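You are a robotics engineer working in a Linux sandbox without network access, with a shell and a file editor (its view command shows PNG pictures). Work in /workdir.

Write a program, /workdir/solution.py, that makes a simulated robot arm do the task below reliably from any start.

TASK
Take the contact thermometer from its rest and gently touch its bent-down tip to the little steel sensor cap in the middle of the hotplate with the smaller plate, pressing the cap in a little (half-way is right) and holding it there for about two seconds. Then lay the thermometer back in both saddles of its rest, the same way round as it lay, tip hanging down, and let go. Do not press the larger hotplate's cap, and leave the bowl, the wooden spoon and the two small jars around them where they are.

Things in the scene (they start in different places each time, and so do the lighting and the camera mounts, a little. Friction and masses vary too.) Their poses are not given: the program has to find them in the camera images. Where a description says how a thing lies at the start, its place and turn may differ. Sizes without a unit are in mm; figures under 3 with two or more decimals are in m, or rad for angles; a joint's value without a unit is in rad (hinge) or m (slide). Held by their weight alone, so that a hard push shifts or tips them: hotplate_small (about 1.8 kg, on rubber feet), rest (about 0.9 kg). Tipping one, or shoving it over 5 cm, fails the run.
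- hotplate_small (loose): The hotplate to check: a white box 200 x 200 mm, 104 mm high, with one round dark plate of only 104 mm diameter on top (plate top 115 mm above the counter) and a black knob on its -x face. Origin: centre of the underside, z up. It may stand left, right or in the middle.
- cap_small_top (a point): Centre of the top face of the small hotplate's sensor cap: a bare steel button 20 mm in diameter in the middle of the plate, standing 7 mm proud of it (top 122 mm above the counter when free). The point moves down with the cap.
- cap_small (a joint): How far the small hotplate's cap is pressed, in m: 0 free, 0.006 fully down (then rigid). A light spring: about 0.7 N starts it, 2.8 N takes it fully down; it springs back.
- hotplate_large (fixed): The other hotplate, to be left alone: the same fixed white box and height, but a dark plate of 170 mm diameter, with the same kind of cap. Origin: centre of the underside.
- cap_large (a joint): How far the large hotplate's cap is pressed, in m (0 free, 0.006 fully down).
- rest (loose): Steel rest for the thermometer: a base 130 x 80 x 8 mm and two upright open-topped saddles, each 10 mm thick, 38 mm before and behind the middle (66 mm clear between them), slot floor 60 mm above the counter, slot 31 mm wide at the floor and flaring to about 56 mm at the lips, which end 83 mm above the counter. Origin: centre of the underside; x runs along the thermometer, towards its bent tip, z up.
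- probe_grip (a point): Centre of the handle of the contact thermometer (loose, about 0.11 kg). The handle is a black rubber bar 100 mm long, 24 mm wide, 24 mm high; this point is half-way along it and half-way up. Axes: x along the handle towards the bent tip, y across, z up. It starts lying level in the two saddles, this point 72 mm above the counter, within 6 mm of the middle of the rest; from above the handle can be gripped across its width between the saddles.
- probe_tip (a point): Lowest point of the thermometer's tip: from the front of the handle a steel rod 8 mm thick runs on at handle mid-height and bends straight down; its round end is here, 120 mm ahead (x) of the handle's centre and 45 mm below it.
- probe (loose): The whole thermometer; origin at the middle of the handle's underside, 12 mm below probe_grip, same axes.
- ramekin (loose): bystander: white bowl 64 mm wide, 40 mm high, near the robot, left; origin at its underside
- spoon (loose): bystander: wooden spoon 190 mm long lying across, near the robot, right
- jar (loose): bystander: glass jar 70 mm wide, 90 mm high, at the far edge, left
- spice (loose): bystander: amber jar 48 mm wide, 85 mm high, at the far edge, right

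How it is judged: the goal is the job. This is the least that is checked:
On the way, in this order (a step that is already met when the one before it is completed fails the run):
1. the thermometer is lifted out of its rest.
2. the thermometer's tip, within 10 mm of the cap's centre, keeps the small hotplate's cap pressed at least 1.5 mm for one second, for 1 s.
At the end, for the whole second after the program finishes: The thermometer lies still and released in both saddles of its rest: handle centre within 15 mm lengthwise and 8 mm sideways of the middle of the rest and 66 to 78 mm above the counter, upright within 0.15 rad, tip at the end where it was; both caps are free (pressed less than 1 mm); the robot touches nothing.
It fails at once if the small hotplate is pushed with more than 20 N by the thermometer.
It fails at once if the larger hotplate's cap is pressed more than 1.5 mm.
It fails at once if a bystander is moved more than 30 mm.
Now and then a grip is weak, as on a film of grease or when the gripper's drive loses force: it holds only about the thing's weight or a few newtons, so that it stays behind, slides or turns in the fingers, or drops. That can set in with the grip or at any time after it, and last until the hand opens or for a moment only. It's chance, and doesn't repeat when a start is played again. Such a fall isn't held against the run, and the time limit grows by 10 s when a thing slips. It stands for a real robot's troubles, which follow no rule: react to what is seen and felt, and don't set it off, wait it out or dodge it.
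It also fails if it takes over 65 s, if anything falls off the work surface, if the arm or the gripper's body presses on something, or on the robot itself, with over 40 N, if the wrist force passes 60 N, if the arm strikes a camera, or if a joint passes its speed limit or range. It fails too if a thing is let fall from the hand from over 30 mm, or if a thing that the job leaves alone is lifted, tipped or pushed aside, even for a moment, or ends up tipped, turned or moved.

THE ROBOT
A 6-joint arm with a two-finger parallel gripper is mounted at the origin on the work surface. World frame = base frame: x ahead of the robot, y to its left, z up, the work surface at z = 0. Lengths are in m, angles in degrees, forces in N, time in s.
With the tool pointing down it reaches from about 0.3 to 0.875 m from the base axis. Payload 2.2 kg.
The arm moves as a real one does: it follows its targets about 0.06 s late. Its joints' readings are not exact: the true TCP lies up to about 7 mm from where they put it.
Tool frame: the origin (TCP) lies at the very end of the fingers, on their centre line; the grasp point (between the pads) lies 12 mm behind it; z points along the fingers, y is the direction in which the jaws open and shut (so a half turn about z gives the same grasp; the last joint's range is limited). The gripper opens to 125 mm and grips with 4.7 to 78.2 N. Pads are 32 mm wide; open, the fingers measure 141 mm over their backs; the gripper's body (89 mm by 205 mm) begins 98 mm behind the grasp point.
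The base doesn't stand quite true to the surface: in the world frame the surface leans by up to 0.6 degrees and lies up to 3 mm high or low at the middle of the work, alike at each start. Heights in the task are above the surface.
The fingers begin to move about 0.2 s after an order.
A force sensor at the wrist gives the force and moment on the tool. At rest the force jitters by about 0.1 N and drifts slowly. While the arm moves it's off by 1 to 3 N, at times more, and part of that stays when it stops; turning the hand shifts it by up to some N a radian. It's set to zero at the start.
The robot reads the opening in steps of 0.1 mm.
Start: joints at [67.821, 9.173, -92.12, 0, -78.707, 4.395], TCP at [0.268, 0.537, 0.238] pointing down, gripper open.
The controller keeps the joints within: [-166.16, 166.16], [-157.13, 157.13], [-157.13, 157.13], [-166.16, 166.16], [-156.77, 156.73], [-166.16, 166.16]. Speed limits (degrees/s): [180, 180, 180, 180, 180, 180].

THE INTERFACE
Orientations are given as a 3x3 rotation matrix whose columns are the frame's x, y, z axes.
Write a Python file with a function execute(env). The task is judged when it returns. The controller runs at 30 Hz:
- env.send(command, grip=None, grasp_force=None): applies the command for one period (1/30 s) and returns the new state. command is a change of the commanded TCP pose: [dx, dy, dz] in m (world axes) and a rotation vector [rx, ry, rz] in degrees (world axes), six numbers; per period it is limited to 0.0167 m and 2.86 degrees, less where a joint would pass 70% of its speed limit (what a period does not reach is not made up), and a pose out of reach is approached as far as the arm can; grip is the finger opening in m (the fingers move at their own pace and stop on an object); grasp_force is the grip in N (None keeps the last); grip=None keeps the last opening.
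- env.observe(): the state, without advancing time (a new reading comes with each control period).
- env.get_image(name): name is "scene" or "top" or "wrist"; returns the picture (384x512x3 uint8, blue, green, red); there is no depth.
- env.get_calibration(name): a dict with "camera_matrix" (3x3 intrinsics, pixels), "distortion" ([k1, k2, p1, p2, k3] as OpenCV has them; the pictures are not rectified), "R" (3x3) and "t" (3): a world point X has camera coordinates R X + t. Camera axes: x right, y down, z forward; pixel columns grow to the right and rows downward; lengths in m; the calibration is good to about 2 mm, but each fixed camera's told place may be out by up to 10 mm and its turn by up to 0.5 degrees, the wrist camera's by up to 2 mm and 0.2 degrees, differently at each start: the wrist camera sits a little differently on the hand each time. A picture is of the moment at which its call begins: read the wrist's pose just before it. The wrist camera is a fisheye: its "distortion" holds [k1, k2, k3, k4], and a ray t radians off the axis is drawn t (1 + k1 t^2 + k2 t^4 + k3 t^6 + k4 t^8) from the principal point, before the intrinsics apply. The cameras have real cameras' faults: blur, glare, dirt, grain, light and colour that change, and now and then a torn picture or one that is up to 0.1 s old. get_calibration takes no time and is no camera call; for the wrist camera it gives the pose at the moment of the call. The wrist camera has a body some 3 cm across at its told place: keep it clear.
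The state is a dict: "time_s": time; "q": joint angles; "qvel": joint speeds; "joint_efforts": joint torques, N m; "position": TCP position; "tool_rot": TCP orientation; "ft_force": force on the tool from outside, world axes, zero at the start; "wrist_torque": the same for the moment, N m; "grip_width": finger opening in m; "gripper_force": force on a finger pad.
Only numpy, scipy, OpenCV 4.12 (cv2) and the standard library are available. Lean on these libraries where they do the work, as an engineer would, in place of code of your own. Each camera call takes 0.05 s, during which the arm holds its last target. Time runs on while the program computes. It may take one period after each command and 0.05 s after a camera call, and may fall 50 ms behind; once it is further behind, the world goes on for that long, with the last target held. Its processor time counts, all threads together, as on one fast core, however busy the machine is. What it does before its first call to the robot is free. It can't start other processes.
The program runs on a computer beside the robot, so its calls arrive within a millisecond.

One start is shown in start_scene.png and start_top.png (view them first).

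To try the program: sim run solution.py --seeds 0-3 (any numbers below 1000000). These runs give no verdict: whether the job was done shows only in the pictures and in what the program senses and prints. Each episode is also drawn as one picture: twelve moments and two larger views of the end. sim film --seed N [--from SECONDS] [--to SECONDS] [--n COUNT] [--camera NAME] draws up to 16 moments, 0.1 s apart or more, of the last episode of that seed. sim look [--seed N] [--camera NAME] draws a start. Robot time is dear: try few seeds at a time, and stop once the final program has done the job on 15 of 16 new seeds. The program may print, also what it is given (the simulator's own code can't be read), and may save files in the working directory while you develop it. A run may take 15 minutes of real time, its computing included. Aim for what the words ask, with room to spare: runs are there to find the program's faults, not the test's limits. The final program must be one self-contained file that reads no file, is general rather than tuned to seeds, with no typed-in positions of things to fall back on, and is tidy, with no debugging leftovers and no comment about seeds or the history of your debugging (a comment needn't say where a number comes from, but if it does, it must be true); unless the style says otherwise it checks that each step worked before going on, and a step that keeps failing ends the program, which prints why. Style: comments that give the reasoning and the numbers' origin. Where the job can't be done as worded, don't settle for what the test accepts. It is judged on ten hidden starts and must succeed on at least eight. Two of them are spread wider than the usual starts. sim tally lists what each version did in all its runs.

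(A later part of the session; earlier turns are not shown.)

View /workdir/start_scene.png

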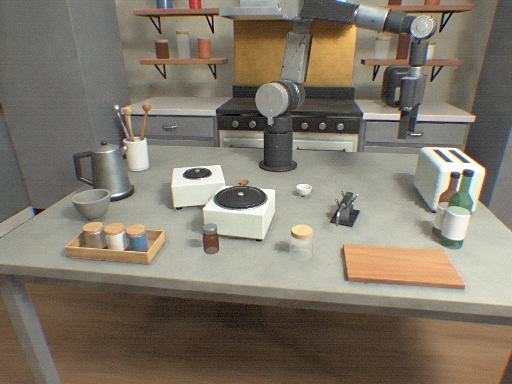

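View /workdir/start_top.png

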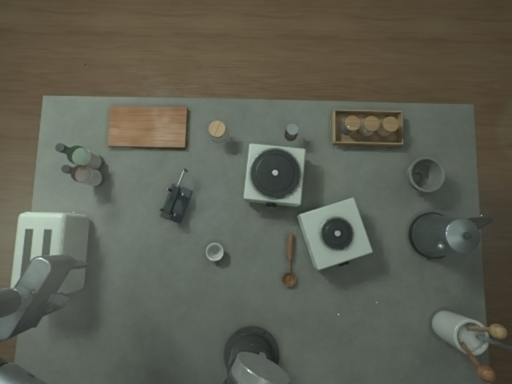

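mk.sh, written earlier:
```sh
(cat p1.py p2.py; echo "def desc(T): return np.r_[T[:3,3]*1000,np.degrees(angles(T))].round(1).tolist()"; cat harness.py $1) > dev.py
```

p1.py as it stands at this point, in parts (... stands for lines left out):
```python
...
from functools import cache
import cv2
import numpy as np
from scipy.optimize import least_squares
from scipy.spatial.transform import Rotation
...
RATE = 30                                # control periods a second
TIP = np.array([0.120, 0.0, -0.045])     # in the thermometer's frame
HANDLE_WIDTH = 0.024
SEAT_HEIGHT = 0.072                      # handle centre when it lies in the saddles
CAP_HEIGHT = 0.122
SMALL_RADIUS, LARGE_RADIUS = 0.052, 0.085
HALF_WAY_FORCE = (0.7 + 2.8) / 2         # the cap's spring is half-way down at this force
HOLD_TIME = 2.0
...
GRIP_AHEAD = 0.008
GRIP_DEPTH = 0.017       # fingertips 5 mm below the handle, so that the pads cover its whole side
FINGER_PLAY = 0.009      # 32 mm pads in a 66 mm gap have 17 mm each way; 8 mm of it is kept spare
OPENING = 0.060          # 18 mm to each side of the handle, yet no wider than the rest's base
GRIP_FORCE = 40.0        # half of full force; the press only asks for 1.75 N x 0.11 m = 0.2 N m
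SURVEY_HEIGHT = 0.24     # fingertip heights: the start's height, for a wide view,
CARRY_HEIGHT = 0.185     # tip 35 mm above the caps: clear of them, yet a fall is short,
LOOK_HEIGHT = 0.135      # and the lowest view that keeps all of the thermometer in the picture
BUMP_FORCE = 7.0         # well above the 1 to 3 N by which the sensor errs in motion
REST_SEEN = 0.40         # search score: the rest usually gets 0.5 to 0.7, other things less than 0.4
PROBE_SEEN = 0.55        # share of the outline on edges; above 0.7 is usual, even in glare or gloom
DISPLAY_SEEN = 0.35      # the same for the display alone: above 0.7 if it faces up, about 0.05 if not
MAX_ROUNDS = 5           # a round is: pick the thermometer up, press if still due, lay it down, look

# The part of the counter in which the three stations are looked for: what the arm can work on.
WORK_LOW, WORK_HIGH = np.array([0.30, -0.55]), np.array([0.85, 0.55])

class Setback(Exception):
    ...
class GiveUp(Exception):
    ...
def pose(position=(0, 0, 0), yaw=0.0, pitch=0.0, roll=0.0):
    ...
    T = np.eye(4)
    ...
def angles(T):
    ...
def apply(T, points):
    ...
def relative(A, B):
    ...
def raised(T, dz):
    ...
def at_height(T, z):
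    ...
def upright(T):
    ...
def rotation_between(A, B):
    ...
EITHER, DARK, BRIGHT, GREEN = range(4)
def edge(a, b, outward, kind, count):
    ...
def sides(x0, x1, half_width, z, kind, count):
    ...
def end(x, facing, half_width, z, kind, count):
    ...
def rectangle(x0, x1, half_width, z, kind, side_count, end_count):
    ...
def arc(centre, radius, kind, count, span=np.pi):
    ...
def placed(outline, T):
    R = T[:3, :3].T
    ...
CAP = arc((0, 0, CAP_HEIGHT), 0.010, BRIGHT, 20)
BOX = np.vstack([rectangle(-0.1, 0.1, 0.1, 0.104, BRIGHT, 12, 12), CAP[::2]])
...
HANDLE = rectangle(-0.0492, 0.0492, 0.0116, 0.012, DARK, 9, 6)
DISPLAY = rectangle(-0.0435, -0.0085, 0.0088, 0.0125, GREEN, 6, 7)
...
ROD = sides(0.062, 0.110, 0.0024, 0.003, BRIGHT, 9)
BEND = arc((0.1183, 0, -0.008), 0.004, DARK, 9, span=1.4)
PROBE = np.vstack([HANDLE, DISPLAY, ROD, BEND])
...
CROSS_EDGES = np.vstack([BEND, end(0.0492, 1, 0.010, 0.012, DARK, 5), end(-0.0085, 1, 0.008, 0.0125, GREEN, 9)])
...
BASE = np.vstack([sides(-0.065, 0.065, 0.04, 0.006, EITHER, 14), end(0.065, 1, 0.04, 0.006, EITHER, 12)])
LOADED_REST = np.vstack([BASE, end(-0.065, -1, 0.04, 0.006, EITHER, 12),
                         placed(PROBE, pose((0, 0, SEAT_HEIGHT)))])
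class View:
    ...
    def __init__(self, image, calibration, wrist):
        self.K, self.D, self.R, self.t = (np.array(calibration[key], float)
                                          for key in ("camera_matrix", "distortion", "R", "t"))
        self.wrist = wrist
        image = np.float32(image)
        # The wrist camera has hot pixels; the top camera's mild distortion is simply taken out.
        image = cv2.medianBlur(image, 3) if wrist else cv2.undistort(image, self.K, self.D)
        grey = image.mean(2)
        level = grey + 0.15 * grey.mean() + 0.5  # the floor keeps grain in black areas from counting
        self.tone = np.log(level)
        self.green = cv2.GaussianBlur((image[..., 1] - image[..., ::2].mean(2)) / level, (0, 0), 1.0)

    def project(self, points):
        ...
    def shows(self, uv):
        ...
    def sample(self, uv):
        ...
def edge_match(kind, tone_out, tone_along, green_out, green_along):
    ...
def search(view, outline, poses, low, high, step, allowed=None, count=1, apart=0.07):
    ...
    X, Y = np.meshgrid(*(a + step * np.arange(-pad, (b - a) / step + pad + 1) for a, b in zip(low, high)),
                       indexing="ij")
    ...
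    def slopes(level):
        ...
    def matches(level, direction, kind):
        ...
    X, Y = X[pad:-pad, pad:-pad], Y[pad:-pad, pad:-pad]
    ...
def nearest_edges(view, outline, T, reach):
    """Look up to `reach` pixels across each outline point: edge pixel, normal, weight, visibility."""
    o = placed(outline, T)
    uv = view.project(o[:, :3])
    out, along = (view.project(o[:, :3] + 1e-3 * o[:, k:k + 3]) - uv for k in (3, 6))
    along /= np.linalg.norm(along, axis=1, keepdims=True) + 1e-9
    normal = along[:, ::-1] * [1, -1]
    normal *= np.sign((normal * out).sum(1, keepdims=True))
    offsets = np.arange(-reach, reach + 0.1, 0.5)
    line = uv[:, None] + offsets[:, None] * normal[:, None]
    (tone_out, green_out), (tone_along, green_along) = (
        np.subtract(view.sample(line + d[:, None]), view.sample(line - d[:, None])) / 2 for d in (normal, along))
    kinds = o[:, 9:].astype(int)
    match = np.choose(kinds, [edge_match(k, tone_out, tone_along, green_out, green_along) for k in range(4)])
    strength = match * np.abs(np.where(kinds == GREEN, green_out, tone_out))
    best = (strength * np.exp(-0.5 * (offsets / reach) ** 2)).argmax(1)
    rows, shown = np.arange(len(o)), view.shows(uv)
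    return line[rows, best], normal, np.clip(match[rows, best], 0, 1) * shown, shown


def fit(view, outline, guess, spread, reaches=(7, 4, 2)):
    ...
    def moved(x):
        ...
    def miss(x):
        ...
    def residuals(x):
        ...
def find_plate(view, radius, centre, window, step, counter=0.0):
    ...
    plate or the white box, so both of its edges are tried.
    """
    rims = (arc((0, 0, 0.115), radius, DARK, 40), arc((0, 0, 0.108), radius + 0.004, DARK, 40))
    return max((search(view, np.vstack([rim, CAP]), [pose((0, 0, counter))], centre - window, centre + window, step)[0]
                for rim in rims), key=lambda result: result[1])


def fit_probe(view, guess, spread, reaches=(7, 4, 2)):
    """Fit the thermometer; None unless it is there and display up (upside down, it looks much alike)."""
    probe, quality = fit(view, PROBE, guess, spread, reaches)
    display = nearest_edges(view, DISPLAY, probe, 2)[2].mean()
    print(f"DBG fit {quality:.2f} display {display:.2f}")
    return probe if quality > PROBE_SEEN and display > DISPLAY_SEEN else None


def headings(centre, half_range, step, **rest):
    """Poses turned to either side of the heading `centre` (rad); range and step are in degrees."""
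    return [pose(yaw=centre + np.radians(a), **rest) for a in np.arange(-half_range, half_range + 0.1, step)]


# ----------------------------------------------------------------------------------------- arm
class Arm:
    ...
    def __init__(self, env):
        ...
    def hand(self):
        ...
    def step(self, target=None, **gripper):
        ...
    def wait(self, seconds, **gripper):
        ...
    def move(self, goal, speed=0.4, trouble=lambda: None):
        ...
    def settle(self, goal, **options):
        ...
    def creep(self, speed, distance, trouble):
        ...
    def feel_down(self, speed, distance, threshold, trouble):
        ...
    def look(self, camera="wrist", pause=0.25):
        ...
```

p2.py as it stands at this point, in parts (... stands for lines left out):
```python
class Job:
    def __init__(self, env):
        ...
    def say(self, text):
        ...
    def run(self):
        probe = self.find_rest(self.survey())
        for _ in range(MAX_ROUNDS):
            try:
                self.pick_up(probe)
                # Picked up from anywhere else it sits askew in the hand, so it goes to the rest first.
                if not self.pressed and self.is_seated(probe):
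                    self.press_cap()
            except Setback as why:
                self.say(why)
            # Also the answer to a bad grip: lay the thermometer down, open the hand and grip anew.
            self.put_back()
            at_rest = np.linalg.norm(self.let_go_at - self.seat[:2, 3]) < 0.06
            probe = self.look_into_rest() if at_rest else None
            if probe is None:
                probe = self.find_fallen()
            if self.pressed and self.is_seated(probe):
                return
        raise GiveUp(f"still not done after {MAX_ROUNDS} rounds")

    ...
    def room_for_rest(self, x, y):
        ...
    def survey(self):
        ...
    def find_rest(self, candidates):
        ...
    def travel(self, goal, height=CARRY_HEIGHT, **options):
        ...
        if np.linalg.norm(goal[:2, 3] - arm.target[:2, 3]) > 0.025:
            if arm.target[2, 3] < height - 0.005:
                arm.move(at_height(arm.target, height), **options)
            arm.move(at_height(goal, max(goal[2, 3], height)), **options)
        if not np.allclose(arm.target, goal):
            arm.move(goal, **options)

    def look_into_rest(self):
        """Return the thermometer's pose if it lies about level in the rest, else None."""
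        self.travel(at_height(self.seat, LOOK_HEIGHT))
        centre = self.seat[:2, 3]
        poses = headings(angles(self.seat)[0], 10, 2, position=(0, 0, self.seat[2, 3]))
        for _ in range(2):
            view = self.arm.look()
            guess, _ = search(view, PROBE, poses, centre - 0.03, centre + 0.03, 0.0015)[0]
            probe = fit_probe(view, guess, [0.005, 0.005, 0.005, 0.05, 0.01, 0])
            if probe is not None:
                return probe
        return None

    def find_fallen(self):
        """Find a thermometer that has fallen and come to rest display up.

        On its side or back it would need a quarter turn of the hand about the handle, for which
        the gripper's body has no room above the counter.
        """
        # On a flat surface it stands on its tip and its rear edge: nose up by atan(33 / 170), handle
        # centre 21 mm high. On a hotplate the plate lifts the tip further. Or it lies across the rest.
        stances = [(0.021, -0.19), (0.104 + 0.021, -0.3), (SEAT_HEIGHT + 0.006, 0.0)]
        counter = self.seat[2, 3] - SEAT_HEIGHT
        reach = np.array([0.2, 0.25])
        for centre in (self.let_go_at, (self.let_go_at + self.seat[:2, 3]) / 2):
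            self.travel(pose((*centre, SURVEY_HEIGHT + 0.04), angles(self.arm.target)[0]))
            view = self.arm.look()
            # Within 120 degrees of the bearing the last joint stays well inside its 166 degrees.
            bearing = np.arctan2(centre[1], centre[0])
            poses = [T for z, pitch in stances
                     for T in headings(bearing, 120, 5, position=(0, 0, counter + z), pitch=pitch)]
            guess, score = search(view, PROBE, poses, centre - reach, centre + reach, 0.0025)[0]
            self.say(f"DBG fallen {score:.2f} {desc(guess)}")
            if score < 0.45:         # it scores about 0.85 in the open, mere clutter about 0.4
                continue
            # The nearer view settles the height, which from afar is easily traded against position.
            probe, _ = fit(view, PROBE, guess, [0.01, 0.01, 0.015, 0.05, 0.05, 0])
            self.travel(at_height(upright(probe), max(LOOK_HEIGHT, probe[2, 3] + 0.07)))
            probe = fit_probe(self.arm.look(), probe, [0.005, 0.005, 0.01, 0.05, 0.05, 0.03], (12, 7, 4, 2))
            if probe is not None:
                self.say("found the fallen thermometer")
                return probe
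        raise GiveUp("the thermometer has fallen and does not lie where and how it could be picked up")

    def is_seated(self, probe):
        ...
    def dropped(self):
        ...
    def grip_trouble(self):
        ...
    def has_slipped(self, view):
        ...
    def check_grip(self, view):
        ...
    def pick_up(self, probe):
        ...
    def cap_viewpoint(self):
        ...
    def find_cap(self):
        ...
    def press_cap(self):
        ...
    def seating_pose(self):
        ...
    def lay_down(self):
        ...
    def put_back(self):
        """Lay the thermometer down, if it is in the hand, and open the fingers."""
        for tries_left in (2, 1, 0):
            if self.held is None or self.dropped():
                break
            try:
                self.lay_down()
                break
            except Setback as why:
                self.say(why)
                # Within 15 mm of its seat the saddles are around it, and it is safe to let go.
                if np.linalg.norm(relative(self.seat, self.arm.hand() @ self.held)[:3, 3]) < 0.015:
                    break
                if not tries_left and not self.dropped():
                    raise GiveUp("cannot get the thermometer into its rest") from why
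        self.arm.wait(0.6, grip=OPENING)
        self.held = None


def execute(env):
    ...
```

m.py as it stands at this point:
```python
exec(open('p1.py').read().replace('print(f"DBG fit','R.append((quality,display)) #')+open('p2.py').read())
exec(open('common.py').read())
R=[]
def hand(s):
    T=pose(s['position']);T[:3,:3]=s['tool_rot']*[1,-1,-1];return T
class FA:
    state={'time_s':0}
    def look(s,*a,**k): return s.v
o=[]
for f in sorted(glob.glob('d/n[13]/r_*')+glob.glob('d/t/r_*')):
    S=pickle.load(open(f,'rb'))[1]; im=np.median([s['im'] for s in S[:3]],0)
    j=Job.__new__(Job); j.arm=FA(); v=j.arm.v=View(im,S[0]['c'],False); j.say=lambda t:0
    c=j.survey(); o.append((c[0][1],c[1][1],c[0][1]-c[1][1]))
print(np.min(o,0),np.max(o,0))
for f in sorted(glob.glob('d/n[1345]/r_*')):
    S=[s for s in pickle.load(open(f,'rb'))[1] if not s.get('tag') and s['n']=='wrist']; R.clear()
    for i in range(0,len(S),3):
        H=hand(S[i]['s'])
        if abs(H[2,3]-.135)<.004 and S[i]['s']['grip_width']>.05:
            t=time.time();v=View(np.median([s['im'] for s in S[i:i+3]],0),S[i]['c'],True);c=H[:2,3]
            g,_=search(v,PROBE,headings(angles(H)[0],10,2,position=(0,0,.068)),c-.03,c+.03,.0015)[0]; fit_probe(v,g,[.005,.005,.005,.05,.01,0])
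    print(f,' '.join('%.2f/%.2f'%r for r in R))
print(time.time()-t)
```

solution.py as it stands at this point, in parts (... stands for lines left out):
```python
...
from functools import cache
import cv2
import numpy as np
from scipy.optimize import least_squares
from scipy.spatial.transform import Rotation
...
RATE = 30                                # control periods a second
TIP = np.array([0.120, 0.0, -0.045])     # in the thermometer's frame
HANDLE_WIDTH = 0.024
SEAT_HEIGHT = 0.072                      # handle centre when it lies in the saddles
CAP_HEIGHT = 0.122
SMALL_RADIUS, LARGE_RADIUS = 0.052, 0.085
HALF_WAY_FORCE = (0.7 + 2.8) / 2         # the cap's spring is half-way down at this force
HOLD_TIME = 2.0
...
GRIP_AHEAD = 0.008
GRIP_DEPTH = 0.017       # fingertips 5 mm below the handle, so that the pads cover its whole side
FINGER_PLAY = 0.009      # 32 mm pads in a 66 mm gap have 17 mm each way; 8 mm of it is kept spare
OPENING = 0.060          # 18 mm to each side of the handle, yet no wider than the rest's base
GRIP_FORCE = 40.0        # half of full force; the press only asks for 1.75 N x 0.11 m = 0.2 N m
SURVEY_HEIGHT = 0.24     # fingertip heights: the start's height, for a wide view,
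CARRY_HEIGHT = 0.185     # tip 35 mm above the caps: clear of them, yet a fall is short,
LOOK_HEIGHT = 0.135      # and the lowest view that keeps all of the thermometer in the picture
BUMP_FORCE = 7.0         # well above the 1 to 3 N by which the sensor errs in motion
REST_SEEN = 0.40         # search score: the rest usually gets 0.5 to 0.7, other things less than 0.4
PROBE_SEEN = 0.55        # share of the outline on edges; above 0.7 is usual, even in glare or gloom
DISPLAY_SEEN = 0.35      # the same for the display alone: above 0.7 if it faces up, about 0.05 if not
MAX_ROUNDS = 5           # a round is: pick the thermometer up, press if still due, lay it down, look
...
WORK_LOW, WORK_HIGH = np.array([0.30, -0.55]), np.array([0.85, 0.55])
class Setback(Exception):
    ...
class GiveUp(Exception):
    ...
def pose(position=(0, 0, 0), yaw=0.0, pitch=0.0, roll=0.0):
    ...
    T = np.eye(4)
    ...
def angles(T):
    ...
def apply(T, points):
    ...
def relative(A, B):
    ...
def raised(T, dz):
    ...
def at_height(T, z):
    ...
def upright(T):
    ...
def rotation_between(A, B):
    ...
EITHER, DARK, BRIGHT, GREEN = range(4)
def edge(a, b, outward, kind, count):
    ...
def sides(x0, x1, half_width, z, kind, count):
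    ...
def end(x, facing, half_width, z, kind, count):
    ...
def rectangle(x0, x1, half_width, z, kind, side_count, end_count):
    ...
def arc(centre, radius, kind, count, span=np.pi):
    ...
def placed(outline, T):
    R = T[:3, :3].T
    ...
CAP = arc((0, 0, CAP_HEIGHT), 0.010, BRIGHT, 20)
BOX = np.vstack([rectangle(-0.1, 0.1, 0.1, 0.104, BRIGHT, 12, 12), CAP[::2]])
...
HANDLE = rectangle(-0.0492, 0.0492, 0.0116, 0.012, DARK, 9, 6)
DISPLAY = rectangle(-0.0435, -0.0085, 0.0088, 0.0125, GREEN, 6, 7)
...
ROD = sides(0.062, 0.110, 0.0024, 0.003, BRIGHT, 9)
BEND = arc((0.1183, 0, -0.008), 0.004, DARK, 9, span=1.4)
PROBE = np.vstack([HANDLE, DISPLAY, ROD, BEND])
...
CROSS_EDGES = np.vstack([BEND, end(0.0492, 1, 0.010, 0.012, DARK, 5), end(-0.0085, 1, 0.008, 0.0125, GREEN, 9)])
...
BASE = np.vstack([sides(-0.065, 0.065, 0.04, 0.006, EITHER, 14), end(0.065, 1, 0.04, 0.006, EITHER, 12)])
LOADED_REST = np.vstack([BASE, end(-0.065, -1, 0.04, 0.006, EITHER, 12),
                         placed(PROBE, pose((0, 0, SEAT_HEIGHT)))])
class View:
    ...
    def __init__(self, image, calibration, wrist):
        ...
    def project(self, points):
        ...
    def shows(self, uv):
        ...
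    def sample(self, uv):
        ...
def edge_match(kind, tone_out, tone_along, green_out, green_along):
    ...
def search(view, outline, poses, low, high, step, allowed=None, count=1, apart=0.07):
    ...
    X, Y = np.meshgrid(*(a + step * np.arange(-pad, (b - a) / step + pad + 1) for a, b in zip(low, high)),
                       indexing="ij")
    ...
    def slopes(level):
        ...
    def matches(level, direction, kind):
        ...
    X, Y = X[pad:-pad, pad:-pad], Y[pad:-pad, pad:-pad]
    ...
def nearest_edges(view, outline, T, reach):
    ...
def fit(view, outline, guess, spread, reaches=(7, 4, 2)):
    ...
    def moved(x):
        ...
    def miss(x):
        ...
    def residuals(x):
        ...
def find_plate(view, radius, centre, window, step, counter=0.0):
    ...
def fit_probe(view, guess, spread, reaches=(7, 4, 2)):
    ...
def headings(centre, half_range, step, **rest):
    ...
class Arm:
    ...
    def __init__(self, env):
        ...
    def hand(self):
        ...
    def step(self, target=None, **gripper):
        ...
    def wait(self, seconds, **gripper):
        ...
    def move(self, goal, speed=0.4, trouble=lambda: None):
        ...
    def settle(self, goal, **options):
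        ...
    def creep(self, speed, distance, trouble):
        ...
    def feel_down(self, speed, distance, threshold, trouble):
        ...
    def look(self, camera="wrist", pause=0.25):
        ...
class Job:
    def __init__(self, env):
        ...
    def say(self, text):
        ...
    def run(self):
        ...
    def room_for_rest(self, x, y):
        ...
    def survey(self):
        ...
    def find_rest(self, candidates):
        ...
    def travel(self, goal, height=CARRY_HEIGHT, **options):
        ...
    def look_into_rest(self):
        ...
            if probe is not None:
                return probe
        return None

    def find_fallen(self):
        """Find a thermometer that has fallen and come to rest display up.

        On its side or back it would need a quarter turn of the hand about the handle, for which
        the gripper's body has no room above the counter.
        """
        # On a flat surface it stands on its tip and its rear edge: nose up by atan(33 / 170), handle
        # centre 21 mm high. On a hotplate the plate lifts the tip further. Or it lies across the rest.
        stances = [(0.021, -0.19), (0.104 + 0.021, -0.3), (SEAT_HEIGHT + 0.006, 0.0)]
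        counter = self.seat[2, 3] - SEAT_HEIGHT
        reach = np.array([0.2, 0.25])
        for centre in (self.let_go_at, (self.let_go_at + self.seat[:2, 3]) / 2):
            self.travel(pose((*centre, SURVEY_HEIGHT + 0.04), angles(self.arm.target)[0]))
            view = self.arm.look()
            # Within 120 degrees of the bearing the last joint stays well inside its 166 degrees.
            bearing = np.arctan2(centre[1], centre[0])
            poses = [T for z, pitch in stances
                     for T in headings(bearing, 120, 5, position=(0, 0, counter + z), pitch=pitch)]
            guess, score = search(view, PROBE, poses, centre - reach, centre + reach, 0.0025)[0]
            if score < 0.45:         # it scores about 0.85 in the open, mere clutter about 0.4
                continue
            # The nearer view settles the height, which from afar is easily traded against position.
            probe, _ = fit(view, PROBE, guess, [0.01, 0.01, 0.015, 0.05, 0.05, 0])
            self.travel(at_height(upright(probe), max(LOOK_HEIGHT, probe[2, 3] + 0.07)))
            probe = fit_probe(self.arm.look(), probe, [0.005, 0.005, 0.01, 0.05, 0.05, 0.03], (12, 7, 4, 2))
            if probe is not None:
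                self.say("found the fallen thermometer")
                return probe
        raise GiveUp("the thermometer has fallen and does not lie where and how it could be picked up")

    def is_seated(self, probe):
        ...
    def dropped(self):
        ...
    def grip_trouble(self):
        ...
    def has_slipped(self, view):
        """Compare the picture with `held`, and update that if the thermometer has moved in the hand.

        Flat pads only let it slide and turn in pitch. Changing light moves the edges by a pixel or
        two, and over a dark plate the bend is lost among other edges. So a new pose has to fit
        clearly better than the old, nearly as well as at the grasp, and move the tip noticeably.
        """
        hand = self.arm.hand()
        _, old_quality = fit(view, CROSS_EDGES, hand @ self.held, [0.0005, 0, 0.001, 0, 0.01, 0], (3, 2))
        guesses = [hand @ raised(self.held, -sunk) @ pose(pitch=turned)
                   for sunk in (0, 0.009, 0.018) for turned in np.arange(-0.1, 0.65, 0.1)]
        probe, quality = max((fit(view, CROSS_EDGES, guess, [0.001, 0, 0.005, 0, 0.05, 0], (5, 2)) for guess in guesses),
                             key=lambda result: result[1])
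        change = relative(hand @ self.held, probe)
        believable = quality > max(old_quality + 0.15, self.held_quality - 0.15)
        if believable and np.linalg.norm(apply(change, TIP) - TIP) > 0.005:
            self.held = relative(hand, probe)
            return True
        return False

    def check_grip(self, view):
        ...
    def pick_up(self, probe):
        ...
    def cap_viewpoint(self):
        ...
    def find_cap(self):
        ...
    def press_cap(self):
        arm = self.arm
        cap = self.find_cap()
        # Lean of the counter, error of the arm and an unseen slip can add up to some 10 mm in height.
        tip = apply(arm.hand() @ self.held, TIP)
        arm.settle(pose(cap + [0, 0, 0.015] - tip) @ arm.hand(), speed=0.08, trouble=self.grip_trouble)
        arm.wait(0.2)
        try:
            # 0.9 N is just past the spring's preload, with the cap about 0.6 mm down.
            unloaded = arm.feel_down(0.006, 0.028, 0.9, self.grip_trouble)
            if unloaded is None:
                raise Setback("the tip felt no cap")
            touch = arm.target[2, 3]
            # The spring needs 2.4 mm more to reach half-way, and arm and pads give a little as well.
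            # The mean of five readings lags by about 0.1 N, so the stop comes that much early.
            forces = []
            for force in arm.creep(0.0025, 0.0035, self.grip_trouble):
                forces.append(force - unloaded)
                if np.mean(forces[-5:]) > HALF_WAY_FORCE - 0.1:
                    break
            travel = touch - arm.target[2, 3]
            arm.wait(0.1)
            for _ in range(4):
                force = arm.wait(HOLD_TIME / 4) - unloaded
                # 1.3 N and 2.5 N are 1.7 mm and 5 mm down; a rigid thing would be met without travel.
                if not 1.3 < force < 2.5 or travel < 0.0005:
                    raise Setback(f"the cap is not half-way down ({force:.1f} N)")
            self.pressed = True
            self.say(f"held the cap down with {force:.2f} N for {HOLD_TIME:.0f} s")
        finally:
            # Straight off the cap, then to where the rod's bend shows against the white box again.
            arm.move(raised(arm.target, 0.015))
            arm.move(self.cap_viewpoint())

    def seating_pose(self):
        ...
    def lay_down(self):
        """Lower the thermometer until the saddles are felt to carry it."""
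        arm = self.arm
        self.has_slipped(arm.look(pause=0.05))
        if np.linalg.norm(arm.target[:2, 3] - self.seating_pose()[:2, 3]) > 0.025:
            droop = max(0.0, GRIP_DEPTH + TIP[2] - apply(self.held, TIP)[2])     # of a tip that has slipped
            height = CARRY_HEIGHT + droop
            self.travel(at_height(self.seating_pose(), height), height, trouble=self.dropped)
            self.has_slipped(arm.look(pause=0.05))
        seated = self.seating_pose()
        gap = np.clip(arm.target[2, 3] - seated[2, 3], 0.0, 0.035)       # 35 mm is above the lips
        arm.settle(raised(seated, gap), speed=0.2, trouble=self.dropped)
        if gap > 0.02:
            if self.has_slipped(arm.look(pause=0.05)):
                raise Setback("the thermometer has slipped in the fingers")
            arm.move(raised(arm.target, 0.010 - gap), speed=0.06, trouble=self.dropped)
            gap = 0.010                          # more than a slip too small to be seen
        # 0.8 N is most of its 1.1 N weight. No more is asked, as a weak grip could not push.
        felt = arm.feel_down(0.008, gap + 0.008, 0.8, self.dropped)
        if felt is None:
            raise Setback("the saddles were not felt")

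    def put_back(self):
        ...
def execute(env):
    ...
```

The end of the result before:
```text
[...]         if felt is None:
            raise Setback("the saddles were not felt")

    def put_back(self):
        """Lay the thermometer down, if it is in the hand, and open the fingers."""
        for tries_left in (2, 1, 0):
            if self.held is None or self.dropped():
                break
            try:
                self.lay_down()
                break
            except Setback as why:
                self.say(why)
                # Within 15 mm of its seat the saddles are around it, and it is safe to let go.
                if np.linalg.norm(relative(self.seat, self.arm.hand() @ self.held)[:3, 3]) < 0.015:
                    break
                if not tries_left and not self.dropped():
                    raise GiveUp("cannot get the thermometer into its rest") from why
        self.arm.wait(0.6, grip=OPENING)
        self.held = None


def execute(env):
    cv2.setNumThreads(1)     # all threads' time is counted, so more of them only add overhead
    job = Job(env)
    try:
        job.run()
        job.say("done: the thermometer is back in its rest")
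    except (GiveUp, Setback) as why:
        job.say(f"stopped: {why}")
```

```bash
cd /workdir; python3 - <<'E'
def rep(a,b):
    global s
    assert s.count(a)==1,a
    s=s.replace(a,b)
s=open('p2.py').read()
rep('''        probe, quality = max((fit(view, CROSS_EDGES, guess, [0.001, 0, 0.005, 0, 0.05, 0], (5, 2)) for guess in guesses),
                             key=lambda result: result[1])
''','''        fits = [fit(view, CROSS_EDGES, guess, [0.001, 0, 0.005, 0, 0.05, 0], (5, 2)) for guess in guesses]
        probe, quality = max(fits, key=lambda result: result[1])
''')
rep("# The mean of five readings lags by about 0.1 N, so the stop comes that much early.","# The arm and the mean of five readings lag by about 0.1 N, so the stop comes that much early.")
rep('''it would need a quarter turn of the hand about the handle, for which
        the gripper's body has no room above the counter.''','''it would need the hand to roll a quarter turn or more about the handle,
        for which the gripper's body has no room above the counter.''')
rep('''        felt = arm.feel_down(0.008, gap + 0.008, 0.8, self.dropped)
        self.say(f"DBG down {felt} {desc(relative(self.seat, arm.hand()@self.held))}")
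        if felt is None:''','''        if arm.feel_down(0.008, gap + 0.008, 0.8, self.dropped) is None:''')
open('p2.py','w').write(s)
E
cat p1.py p2.py | grep -v DBG > solution.py; sim run solution.py --seeds 200-207 > f1.txt; grep -vE "drawn|printed" f1.txt | sed 's/(forces.*limit)//'
cat > ends.py <<'E'
import cv2,numpy as np,re,sys
F=re.findall(r'picture: (\S+)',open(sys.argv[1]).read());I=[cv2.resize(cv2.imread(f)[675:],None,fx=.8,fy=.8) for f in F]
cv2.imwrite('pics/a.png',np.vstack([np.hstack(I[i:i+2]) for i in range(0,len(I),2)]))
E
python3 ends.py f1.txt
```

View /workdir/pics/a.png

```text
seed 200: ran (39.97 s, 0.73 s of it while the program computed)
  peaks : {'wrist_N': 3.92, 'joint_speed': 0.28}
      7.1 s: the grip is weak
     12.6 s: the grip is weak
     21.2 s: lifted the thermometer
     30.4 s: held the cap down with 1.83 N for 2 s
     38.5 s: done: the thermometer is back in its rest
seed 201: ran (28.82 s, 0.75 s of it while the program computed)
  peaks : {'wrist_N': 4.55, 'joint_speed': 0.26}
      9.6 s: lifted the thermometer
     19.4 s: held the cap down with 1.84 N for 2 s
     27.4 s: done: the thermometer is back in its rest
seed 202: ran (29.57 s, 0.67 s of it while the program computed)
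  peaks : {'wrist_N': 3.64, 'joint_speed': 0.27}
     10.0 s: lifted the thermometer
     20.0 s: held the cap down with 1.83 N for 2 s
     28.1 s: done: the thermometer is back in its rest
seed 203: ran (28.48 s, 0.55 s of it while the program computed)
  peaks : {'wrist_N': 3.22, 'joint_speed': 0.25}
      9.5 s: lifted the thermometer
     19.2 s: held the cap down with 1.72 N for 2 s
     27.0 s: done: the thermometer is back in its rest
seed 204: ran (11.94 s, 0.42 s of it while the program computed)
  peaks : {'wrist_N': 2.08, 'joint_speed': 0.32}
     10.5 s: stopped: cannot find the thermometer in its rest
seed 205: ran (28.11 s, 0.44 s of it while the program computed)
  peaks : {'wrist_N': 5.0, 'joint_speed': 0.27}
      9.4 s: lifted the thermometer
     18.6 s: held the cap down with 1.71 N for 2 s
     26.7 s: done: the thermometer is back in its rest
seed 206: ran (40.98 s, 0.69 s of it while the program computed)
  peaks : {'wrist_N': 4.3, 'joint_speed': 0.34}
     10.9 s: the grip is weak
     20.3 s: lifted the thermometer
     30.8 s: held the cap down with 1.73 N for 2 s
     39.5 s: done: the thermometer is back in its rest
seed 207: ran (28.17 s, 0.54 s of it while the program computed)
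  peaks : {'wrist_N': 6.18, 'joint_speed': 0.29}
      9.7 s: lifted the thermometer
     18.9 s: held the cap down with 1.72 N for 2 s
     26.7 s: done: the thermometer is back in its rest
8 run
```

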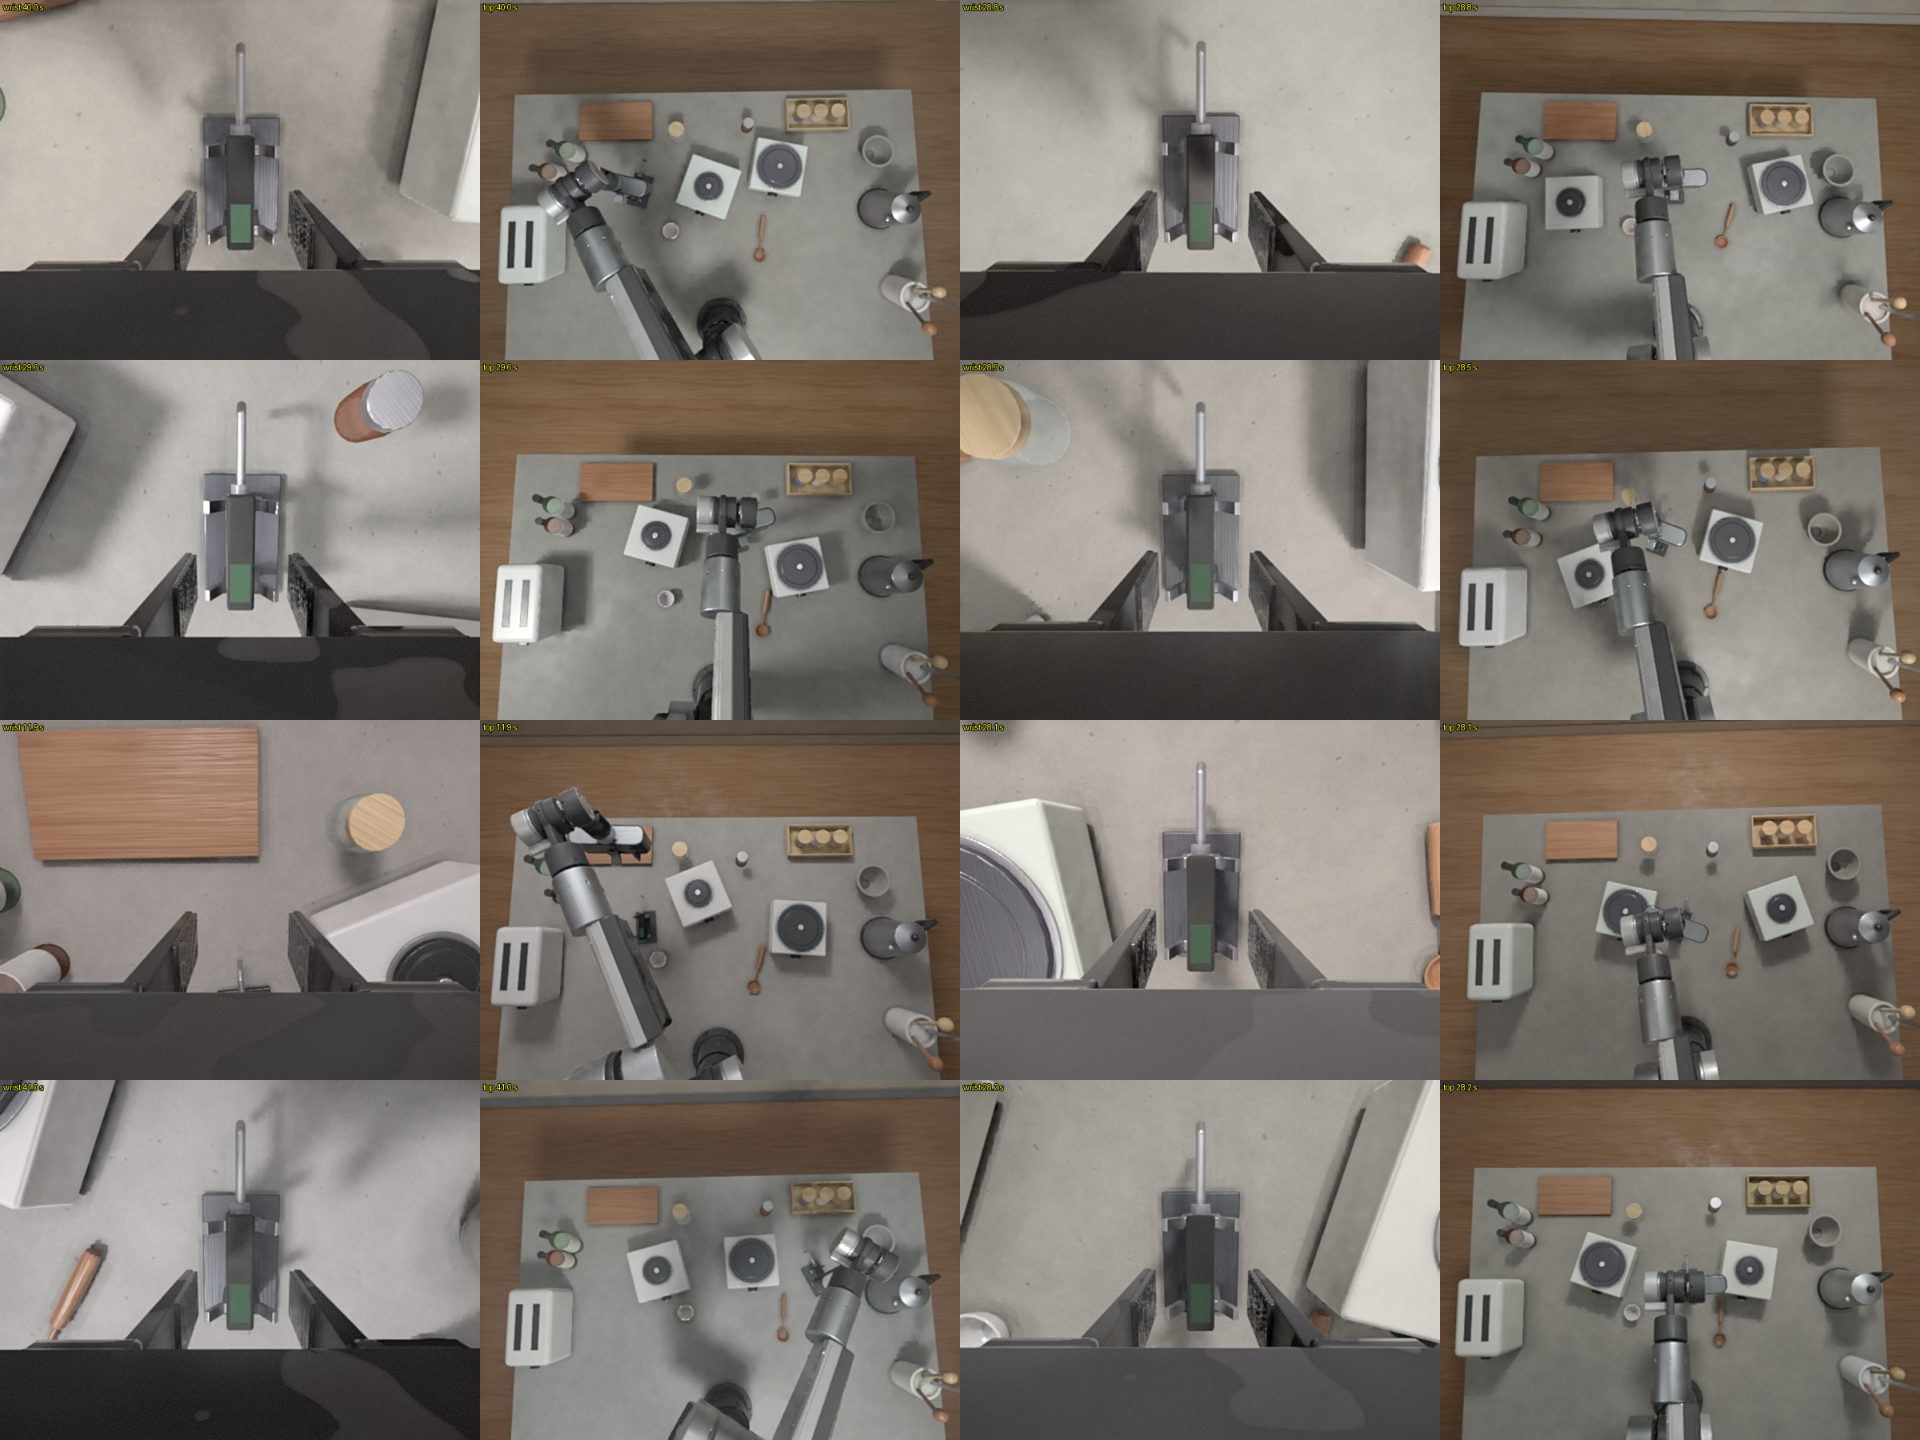

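```bash
cd /workdir; sh mk.sh hook.py; sim run dev.py --seeds 204 | cut -c1-150; cat > m.py <<'E'
import pickle,glob,numpy as np,cv2
S=pickle.load(open(glob.glob('d/r_*')[0],'rb'))[1]
def nz(S,i):
    im=np.median([s['im'] for s in S[i:i+3]],0); print(im.mean()); return (255*np.clip(im/np.percentile(im,99),0,1)**.7).astype(np.uint8)
cv2.imwrite('pics/a.png',cv2.resize(np.vstack([np.hstack([nz(S,0),nz(S,3)]),np.hstack([nz(S,6),nz(S,9)])]),None,fx=1.6,fy=1.6))
E
python3 m.py
```

View /workdir/pics/a.png

```text
seed 204: ran (11.95 s, 0.43 s of it while the program computed)
  peaks (forces smoothed over 0.04 s; joint_speed as a share of its limit): {'wrist_N': 2.09, 'joint_speed': 0.32}
  printed:
    key -0.01285
      0.1 s: DBG boxes [[0.38, 0.99], [0.98, 0.38]]
      2.4 s: DBG rest 0.54 [483.0, 290.0, 0.0, 5.0, 0.0, 0.0] [495.0, 281.0, 0.0, 5.0, 0.0, 0.0]
    DBG fit 0.50 display 0.00
    DBG fit 0.52 display 0.02
      6.7 s: DBG rest 0.31 [453.0, 86.0, 0.0, -70.0, 0.0, 0.0] [411.0, 245.0, 0.0, 30.0, 0.0, 0.0]
      8.4 s: DBG rest 0.38 [480.0, 287.0, 0.0, 5.0, 0.0, 0.0] [465.0, 56.0, 0.0, -80.0, 0.0, 0.0]
     10.5 s: DBG rest 0.37 [781.0, 506.0, 0.0, -90.0, 0.0, 0.0] [789.0, 332.0, 0.0, -90.0, 0.0, 0.0]
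     10.5 s: stopped: cannot find the thermometer in its rest
seed 204 drawn, picture: /workdir/pics/film_114_204.png
1 run
106.6023932562934
7.2136993408203125
8.287521362304688
8.548224555121529
```

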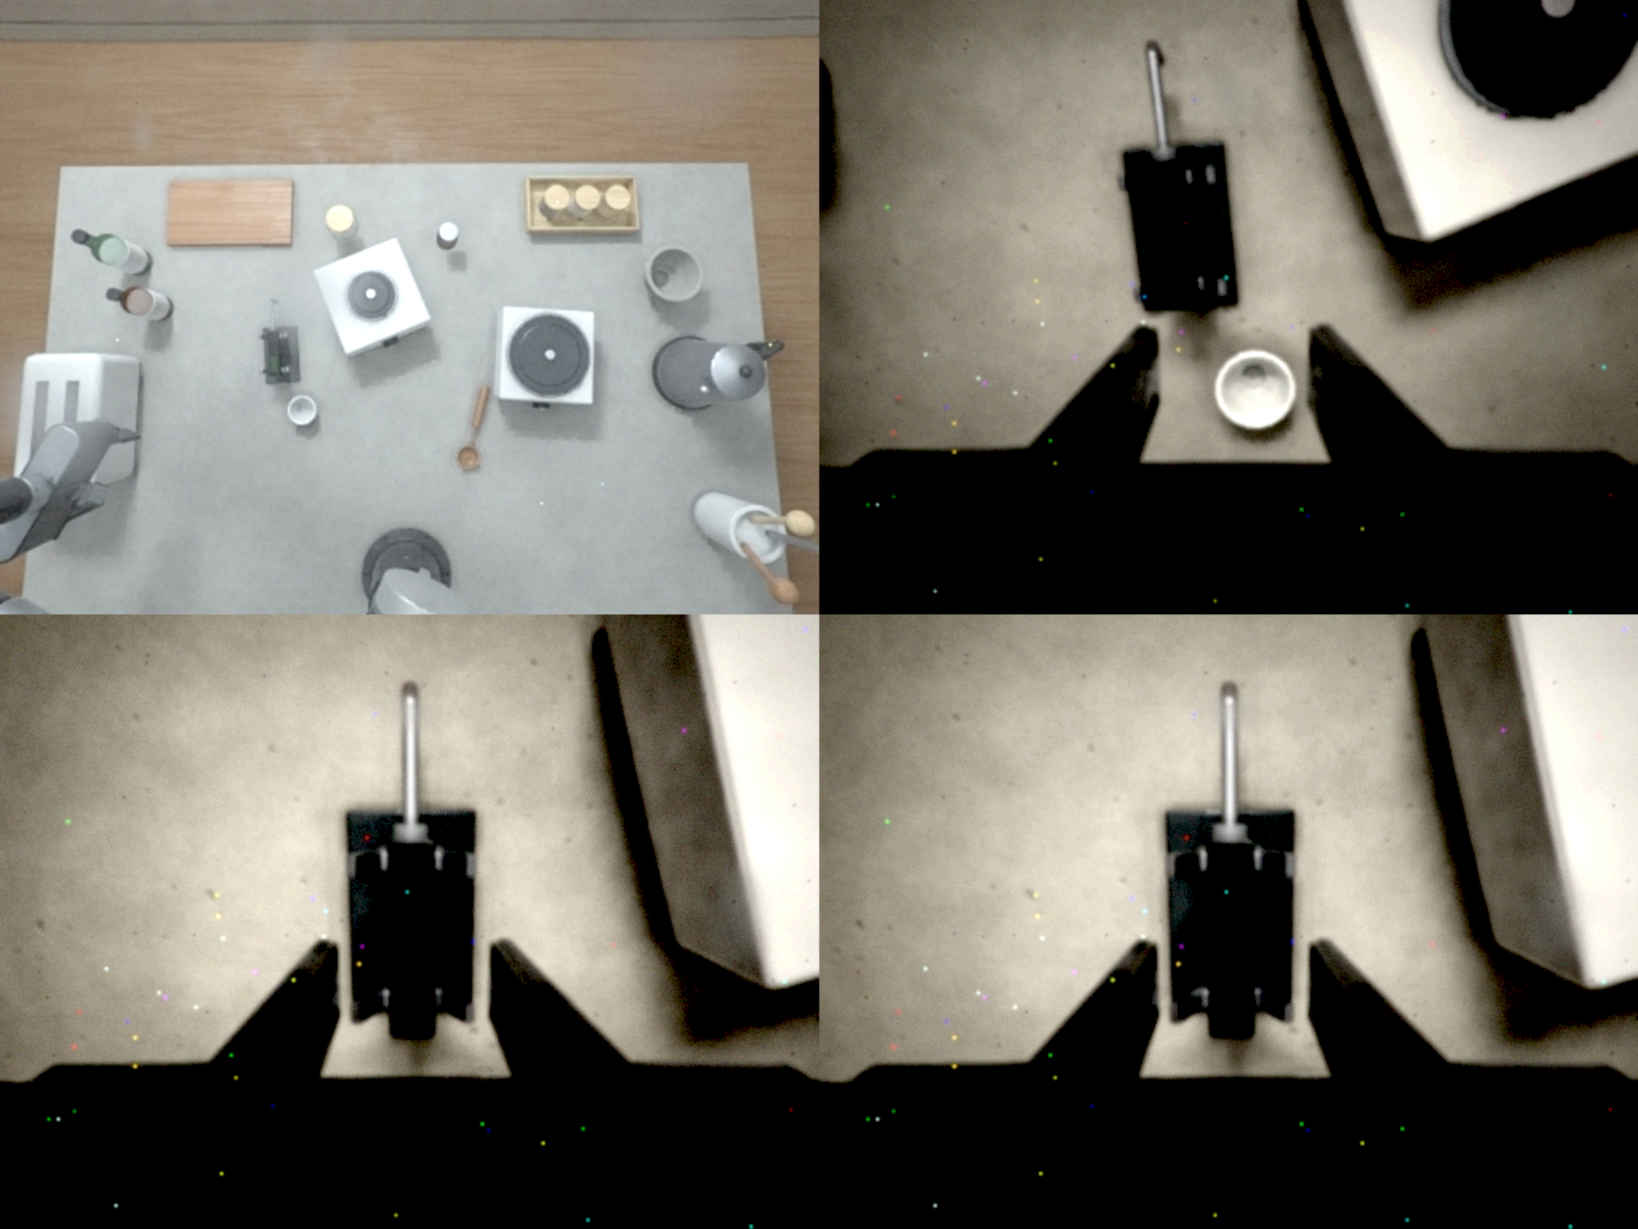

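```bash
cd /workdir; mkdir -p d/n6; mv d/r_* d/n6/; python3 - <<'E'
def rep(a,b):
    global s
    assert s.count(a)==1,a
    s=s.replace(a,b)
s=open('p1.py').read()
rep('''        level = grey + 0.15 * grey.mean() + 0.5  # the floor keeps grain in black areas from counting
        self.tone = np.log(level)
''','''        floor = 0.15 * grey.mean() + 0.5         # keeps grain in dark areas from counting
        level = grey + floor
        self.tone = np.log(level)
        self.black = np.log(floor + 1.0)         # the tone of a pixel that has all but clipped to zero
''')
rep('''    rows, shown = np.arange(len(o)), view.shows(uv)
    return line[rows, best], normal, np.clip(match[rows, best], 0, 1) * shown, shown
''','''    rows = np.arange(len(o))
    weight = np.clip(match[rows, best], 0, 1)
    # A badly underexposed picture clips handle and display to black; that says nothing either way.
    shown = view.shows(uv) & ((view.sample(line)[0].max(1) > view.black) | (weight > 0.5))
    return line[rows, best], normal, weight * shown, shown
''')
a=s.index("def fit_probe"); b=s.index("def headings")
s=s[:a]+'''def fit_probe(view, guess, spread, after_fall):
    """Fit the thermometer; None if it is not there.

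    Upside down it looks much alike, so after a fall its display has to show too, light allowing.
    """
    probe, quality = fit(view, PROBE, guess, spread)
    _, _, green, shown = nearest_edges(view, DISPLAY, probe, 2)
    overturned = after_fall and shown.mean() > 0.5 and green.mean() < DISPLAY_SEEN
    print(f"DBG fit {quality:.2f} display {green.mean():.2f} {shown.mean():.2f}")
    return probe if quality > PROBE_SEEN and not overturned else None


'''+s[b:]
rep("PROBE_SEEN = 0.55 ","PROBE_SEEN = 0.52 ")
open('p1.py','w').write(s)
s=open('p2.py').read()
rep("    def look_into_rest(self):","    def look_into_rest(self, after_fall=False):")
rep("[0.005, 0.005, 0.005, 0.05, 0.01, 0])","[0.005, 0.005, 0.005, 0.05, 0.01, 0], after_fall)")
rep('''            probe = fit_probe(self.arm.look(), probe, [0.005, 0.005, 0.01, 0.05, 0.05, 0.03], (12, 7, 4, 2))
''','''            view, spread = self.arm.look(), [0.005, 0.005, 0.01, 0.05, 0.05, 0.03]
            probe = fit_probe(view, fit(view, PROBE, probe, spread, (12,))[0], spread, after_fall=True)
''')
rep('''            self.put_back()
''','''            fell = self.put_back()
''')
rep("self.look_into_rest() if at_rest","self.look_into_rest(fell) if at_rest")
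rep('''if it is in the hand, and open the fingers."""''','''if it is in the hand, and open the fingers; return whether it fell."""''')
rep('''        self.arm.wait(0.6, grip=OPENING)
        self.held = None
''','''        fell = bool(self.dropped())
        self.arm.wait(0.6, grip=OPENING)
        self.held = None
        return fell
''')
rep('''        probe, quality = max(fits, key=lambda result: result[1])
''','''        # With the display lost in the dark, sliding and turning look alike. Held near its centre of
        # mass it is likelier to slide, so a turn has to fit a little better.
        probe, quality = max(fits, key=lambda f: f[1] - 0.03 * (abs(angles(relative(hand @ self.held, f[0]))[1]) > 0.05))
'''.replace('''        probe, quality = max(fits, key=lambda f: f[1] - 0.03 * (abs(angles(relative(hand @ self.held, f[0]))[1]) > 0.05))
''','''        turns = np.abs([angles(relative(hand @ self.held, T))[1] for T, _ in fits])
        probe, quality = fits[np.argmax([q for _, q in fits] - 0.03 * (turns > 0.05))]
'''))
open('p2.py','w').write(s)
E
cat > m.py <<'E'
exec(open('p1.py').read().replace('print(f"DBG fit','R.append((quality,green.mean(),shown.mean())) #')+open('p2.py').read())
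exec(open('common.py').read())
R=[]
def hand(s):
    T=pose(s['position']);T[:3,:3]=s['tool_rot']*[1,-1,-1];return T
for f in sorted(glob.glob('d/n[136]/r_*')):
    S=[s for s in pickle.load(open(f,'rb'))[1] if not s.get('tag') and s['n']=='wrist']; R.clear()
    for i in range(0,len(S),3):
        H=hand(S[i]['s'])
        if abs(H[2,3]-.135)<.004 and S[i]['s']['grip_width']>.05:
            im=np.median([s['im'] for s in S[i:i+3]],0); P=[]; m=np.median(im[:200])
            for x in (im,np.clip(np.round((im/m-.55)*12),0,255),np.clip(np.round((im/m-.7)*10),0,255),np.clip(np.round(im/m*120+150),0,255)):
                v=View(x,S[i]['c'],True);c=H[:2,3]
                g,_=search(v,PROBE,headings(angles(H)[0],10,2,position=(0,0,.068)),c-.03,c+.03,.0015)[0]; P.append(fit_probe(v,g,[.005,.005,.005,.05,.01,0],False))
            print(f[5:],round(m),' '.join('%.2f/%.1f/%.1f'%r for r in R),*[None if p is None or P[0] is None else desc(relative(P[0],p))[:4] for p in P[1:]]); break
E
python3 m.py; sh mk.sh hook.py; sim run dev.py --seeds 204 | cut -c1-150
```

```text
r_-0.01165.pkl 123 0.79/0.7/1.0 0.91/1.0/1.0 0.93/0.1/0.1 0.42/0.4/1.0 [-0.  -0.6 -1.3  0.3] [-0.3  0.9  2.8 -0.5] None
r_-0.01618.pkl 153 0.81/0.9/1.0 0.86/1.0/1.0 0.86/0.9/1.0 0.50/0.6/1.0 [0.4 0.1 0.4 0. ] [ 0.7 -0.1  1.1  0. ] None
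r_0.00178.pkl 132 0.86/0.9/1.0 0.94/1.0/1.0 0.76/0.9/1.0 0.53/0.6/1.0 [ 0.3  0.2  1.1 -0.2] [ 0.5  0.1 -2.7 -0.1] [-0.3 -0.  -0.7 -0.1]
r_0.00251.pkl 63 0.87/0.9/1.0 0.86/0.6/0.7 0.95/0.0/0.0 0.60/0.7/1.0 [-0.4  0.3  2.  -0.1] [-0.3  0.5  3.1 -0.2] [-0.4  0.  -0.7 -0. ]
r_0.00630.pkl 62 0.94/0.9/1.0 0.90/0.0/0.0 0.88/0.0/0.0 0.65/0.6/1.0 [ 0.1  0.8  1.9 -0.4] [ 0.5  1.   3.9 -0.6] [ 0.1  0.1  0.5 -0.4]
r_0.00883.pkl 14 0.90/1.0/1.0 0.79/0.1/0.2 0.88/0.1/0.2 0.67/0.9/1.0 [0.4 0.1 3.2 0. ] [0.5 0.1 3.7 0.1] [0.  0.1 0.1 0. ]
r_0.01239.pkl 166 0.90/0.9/1.0 0.88/0.9/1.0 0.70/0.5/0.6 0.73/0.7/1.0 [ 0.1  0.1 -0.  -0.1] [ 0.6 -0.1  3.4  0.1] [ 0.1  0.  -0.5  0. ]
r_0.02732.pkl 11 0.95/1.0/1.0 0.68/0.7/0.8 0.94/0.0/0.1 0.68/0.9/1.0 [-0.4  0.1  1.8 -0.1] [-0.1  0.2  3.2 -0.1] [-0.3 -0.1 -0.7 -0. ]
r_-0.00131.pkl 22 0.41/0.4/1.0 0.47/0.5/0.6 0.55/0.5/0.6 0.22/0.2/1.0 None None None
r_-0.01083.pkl 97 0.92/0.9/1.0 0.87/0.1/0.2 0.90/0.1/0.1 0.59/0.6/1.0 [-0.1 -0.2  1.4  0.1] [ 0.2 -0.6  2.3  0.4] [-0.2  0.1 -0.5  0.2]
r_-0.01921.pkl 169 0.90/0.9/1.0 0.94/1.0/1.0 0.81/0.9/1.0 0.58/0.6/1.0 [ 0.2 -0.1 -0.1 -0.1] [ 0.1 -0.1 -0.1 -0. ] [-0.1 -0.1 -1.3  0. ]
r_-0.02769.pkl 101 0.87/0.9/1.0 0.95/1.0/1.0 0.73/0.9/0.9 0.53/0.7/1.0 [ 0.2 -0.  -1.2 -0. ] [-0.4 -0.  -0.1 -0. ] [-0.5  0.1 -2.5  0.2]
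r_0.00039.pkl 16 0.79/1.0/1.0 0.87/0.0/0.0 0.87/0.0/0.0 0.51/0.9/1.0 [ 0.3 -0.1  3.4  0.3] [0.6 0.  4.9 0.2] None
r_0.00976.pkl 18 0.86/0.9/1.0 0.87/0.9/1.0 0.91/0.4/0.4 0.68/0.7/1.0 [ 0.6  0.4  0.6 -0.3] [ 0.6  0.2  3.2 -0.1] [ 0.1 -0.  -0.1 -0. ]
r_0.01430.pkl 128 0.88/0.9/1.0 0.82/0.9/1.0 0.86/0.1/0.1 0.53/0.6/1.0 [-0.1 -0.2 -0.9  0.1] [-0.1 -1.5  1.7  0.8] [-0.5  0.3 -1.2  0.6]
r_0.02016.pkl 36 0.92/1.0/1.0 0.71/0.8/0.9 0.94/0.1/0.1 0.75/0.8/1.0 [ 0.1  1.2  1.1 -0.7] [ 0.3  2.   3.1 -1.1] [ 0.1  0.  -0.1 -0.1]
r_0.02152.pkl 108 0.79/0.7/1.0 0.85/0.9/1.0 0.87/0.9/1.0 0.30/0.3/1.0 [-0.2 -0.2 -0.4  0.1] [-0.3 -0.2 -1.   0.1] None
r_0.02158.pkl 169 0.85/0.9/1.0 0.92/1.0/1.0 0.82/0.9/1.0 0.51/0.7/1.0 [ 0.2 -0.1 -0.6  0.1] [-0.6 -0.1 -0.8 -0. ] None
r_0.02421.pkl 130 0.84/0.9/1.0 0.92/1.0/1.0 0.71/0.7/0.7 0.55/0.6/1.0 [-0.2 -0.7 -1.6  0.4] [ 0.1 -0.1  1.1  0. ] [-0.2  0.1 -0.9  0.1]
r_-0.01285.pkl 14 0.98/0.0/0.0 0.73/0.0/0.0 0.71/0.0/0.0 0.40/0.0/1.0 [ 1.   0.  -6.1 -0. ] [ 1.6  0.8 -6.  -0.5] None
seed 204: ran (28.45 s, 0.67 s of it while the program computed)
  peaks (forces smoothed over 0.04 s; joint_speed as a share of its limit): {'wrist_N': 5.24, 'joint_speed': 0.21}
  printed:
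    key -0.01285
      0.1 s: DBG boxes [[0.38, 0.99], [0.98, 0.38]]
      2.4 s: DBG rest 0.53 [483.0, 290.0, 0.0, 5.0, 0.0, 0.0] [495.0, 281.0, 0.0, 5.0, 0.0, 0.0]
    DBG fit 0.96 display 0.00 0.00
      4.3 s: DBG seat [480.5, 289.1, 69.5, 5.5, 0.0, 0.0] [2.9, 0.1, 0.0, 0.0, 0.0, 0.0]
      7.0 s: DBG grip 0.99 [-5.4, -0.4, 15.0, 0.1, 0.4, 0.0] [-6.5, -0.2, 16.3, -0.0, 0.0, 0.1]
      7.6 s: DBG held 0.99 0.99 [0.2, 0.0, -0.2, -0.0, 0.1, 0.0] F 40
      8.8 s: DBG held 0.99 0.99 [0.2, -0.0, -6.4, 0.0, -2.2, -0.0] F 40
      8.8 s: lifted the thermometer
     10.5 s: DBG held 0.98 0.98 [0.0, 0.0, -0.8, -0.0, 0.5, -0.0] F 40
     10.5 s: DBG cap 0.86 1.00 [607.4, 76.6, -2.1, 0.0, 0.0, 0.0] [606.5, 76.0, -2.5, 0.0, 0.0, 0.0] [618.0, 65.0, 0.0, 20.0, 0.0, 0.0]
     15.7 s: DBG touch [ 0.1  0.  -2.5]
     17.2 s: DBG force 1.86 travel 2.2
     17.7 s: DBG force 1.83 travel 2.2
     18.2 s: DBG force 1.81 travel 2.2
     18.7 s: DBG force 1.79 travel 2.2
     18.7 s: held the cap down with 1.79 N for 2 s
     19.8 s: DBG held 0.98 0.98 [0.1, -0.0, -0.9, 0.0, 0.6, 0.0] F 40
     21.4 s: DBG held 0.99 0.99 [0.1, 0.0, 0.1, -0.0, -0.1, 0.0] F 40
     22.8 s: DBG held 0.99 0.99 [0.2, -0.0, -0.1, 0.0, 0.1, 0.0] F 40
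    DBG fit 0.97 display 0.00 0.00
     27.0 s: done: the thermometer is back in its rest
seed 204 drawn, picture: /workdir/pics/film_115_204.png
1 run
```

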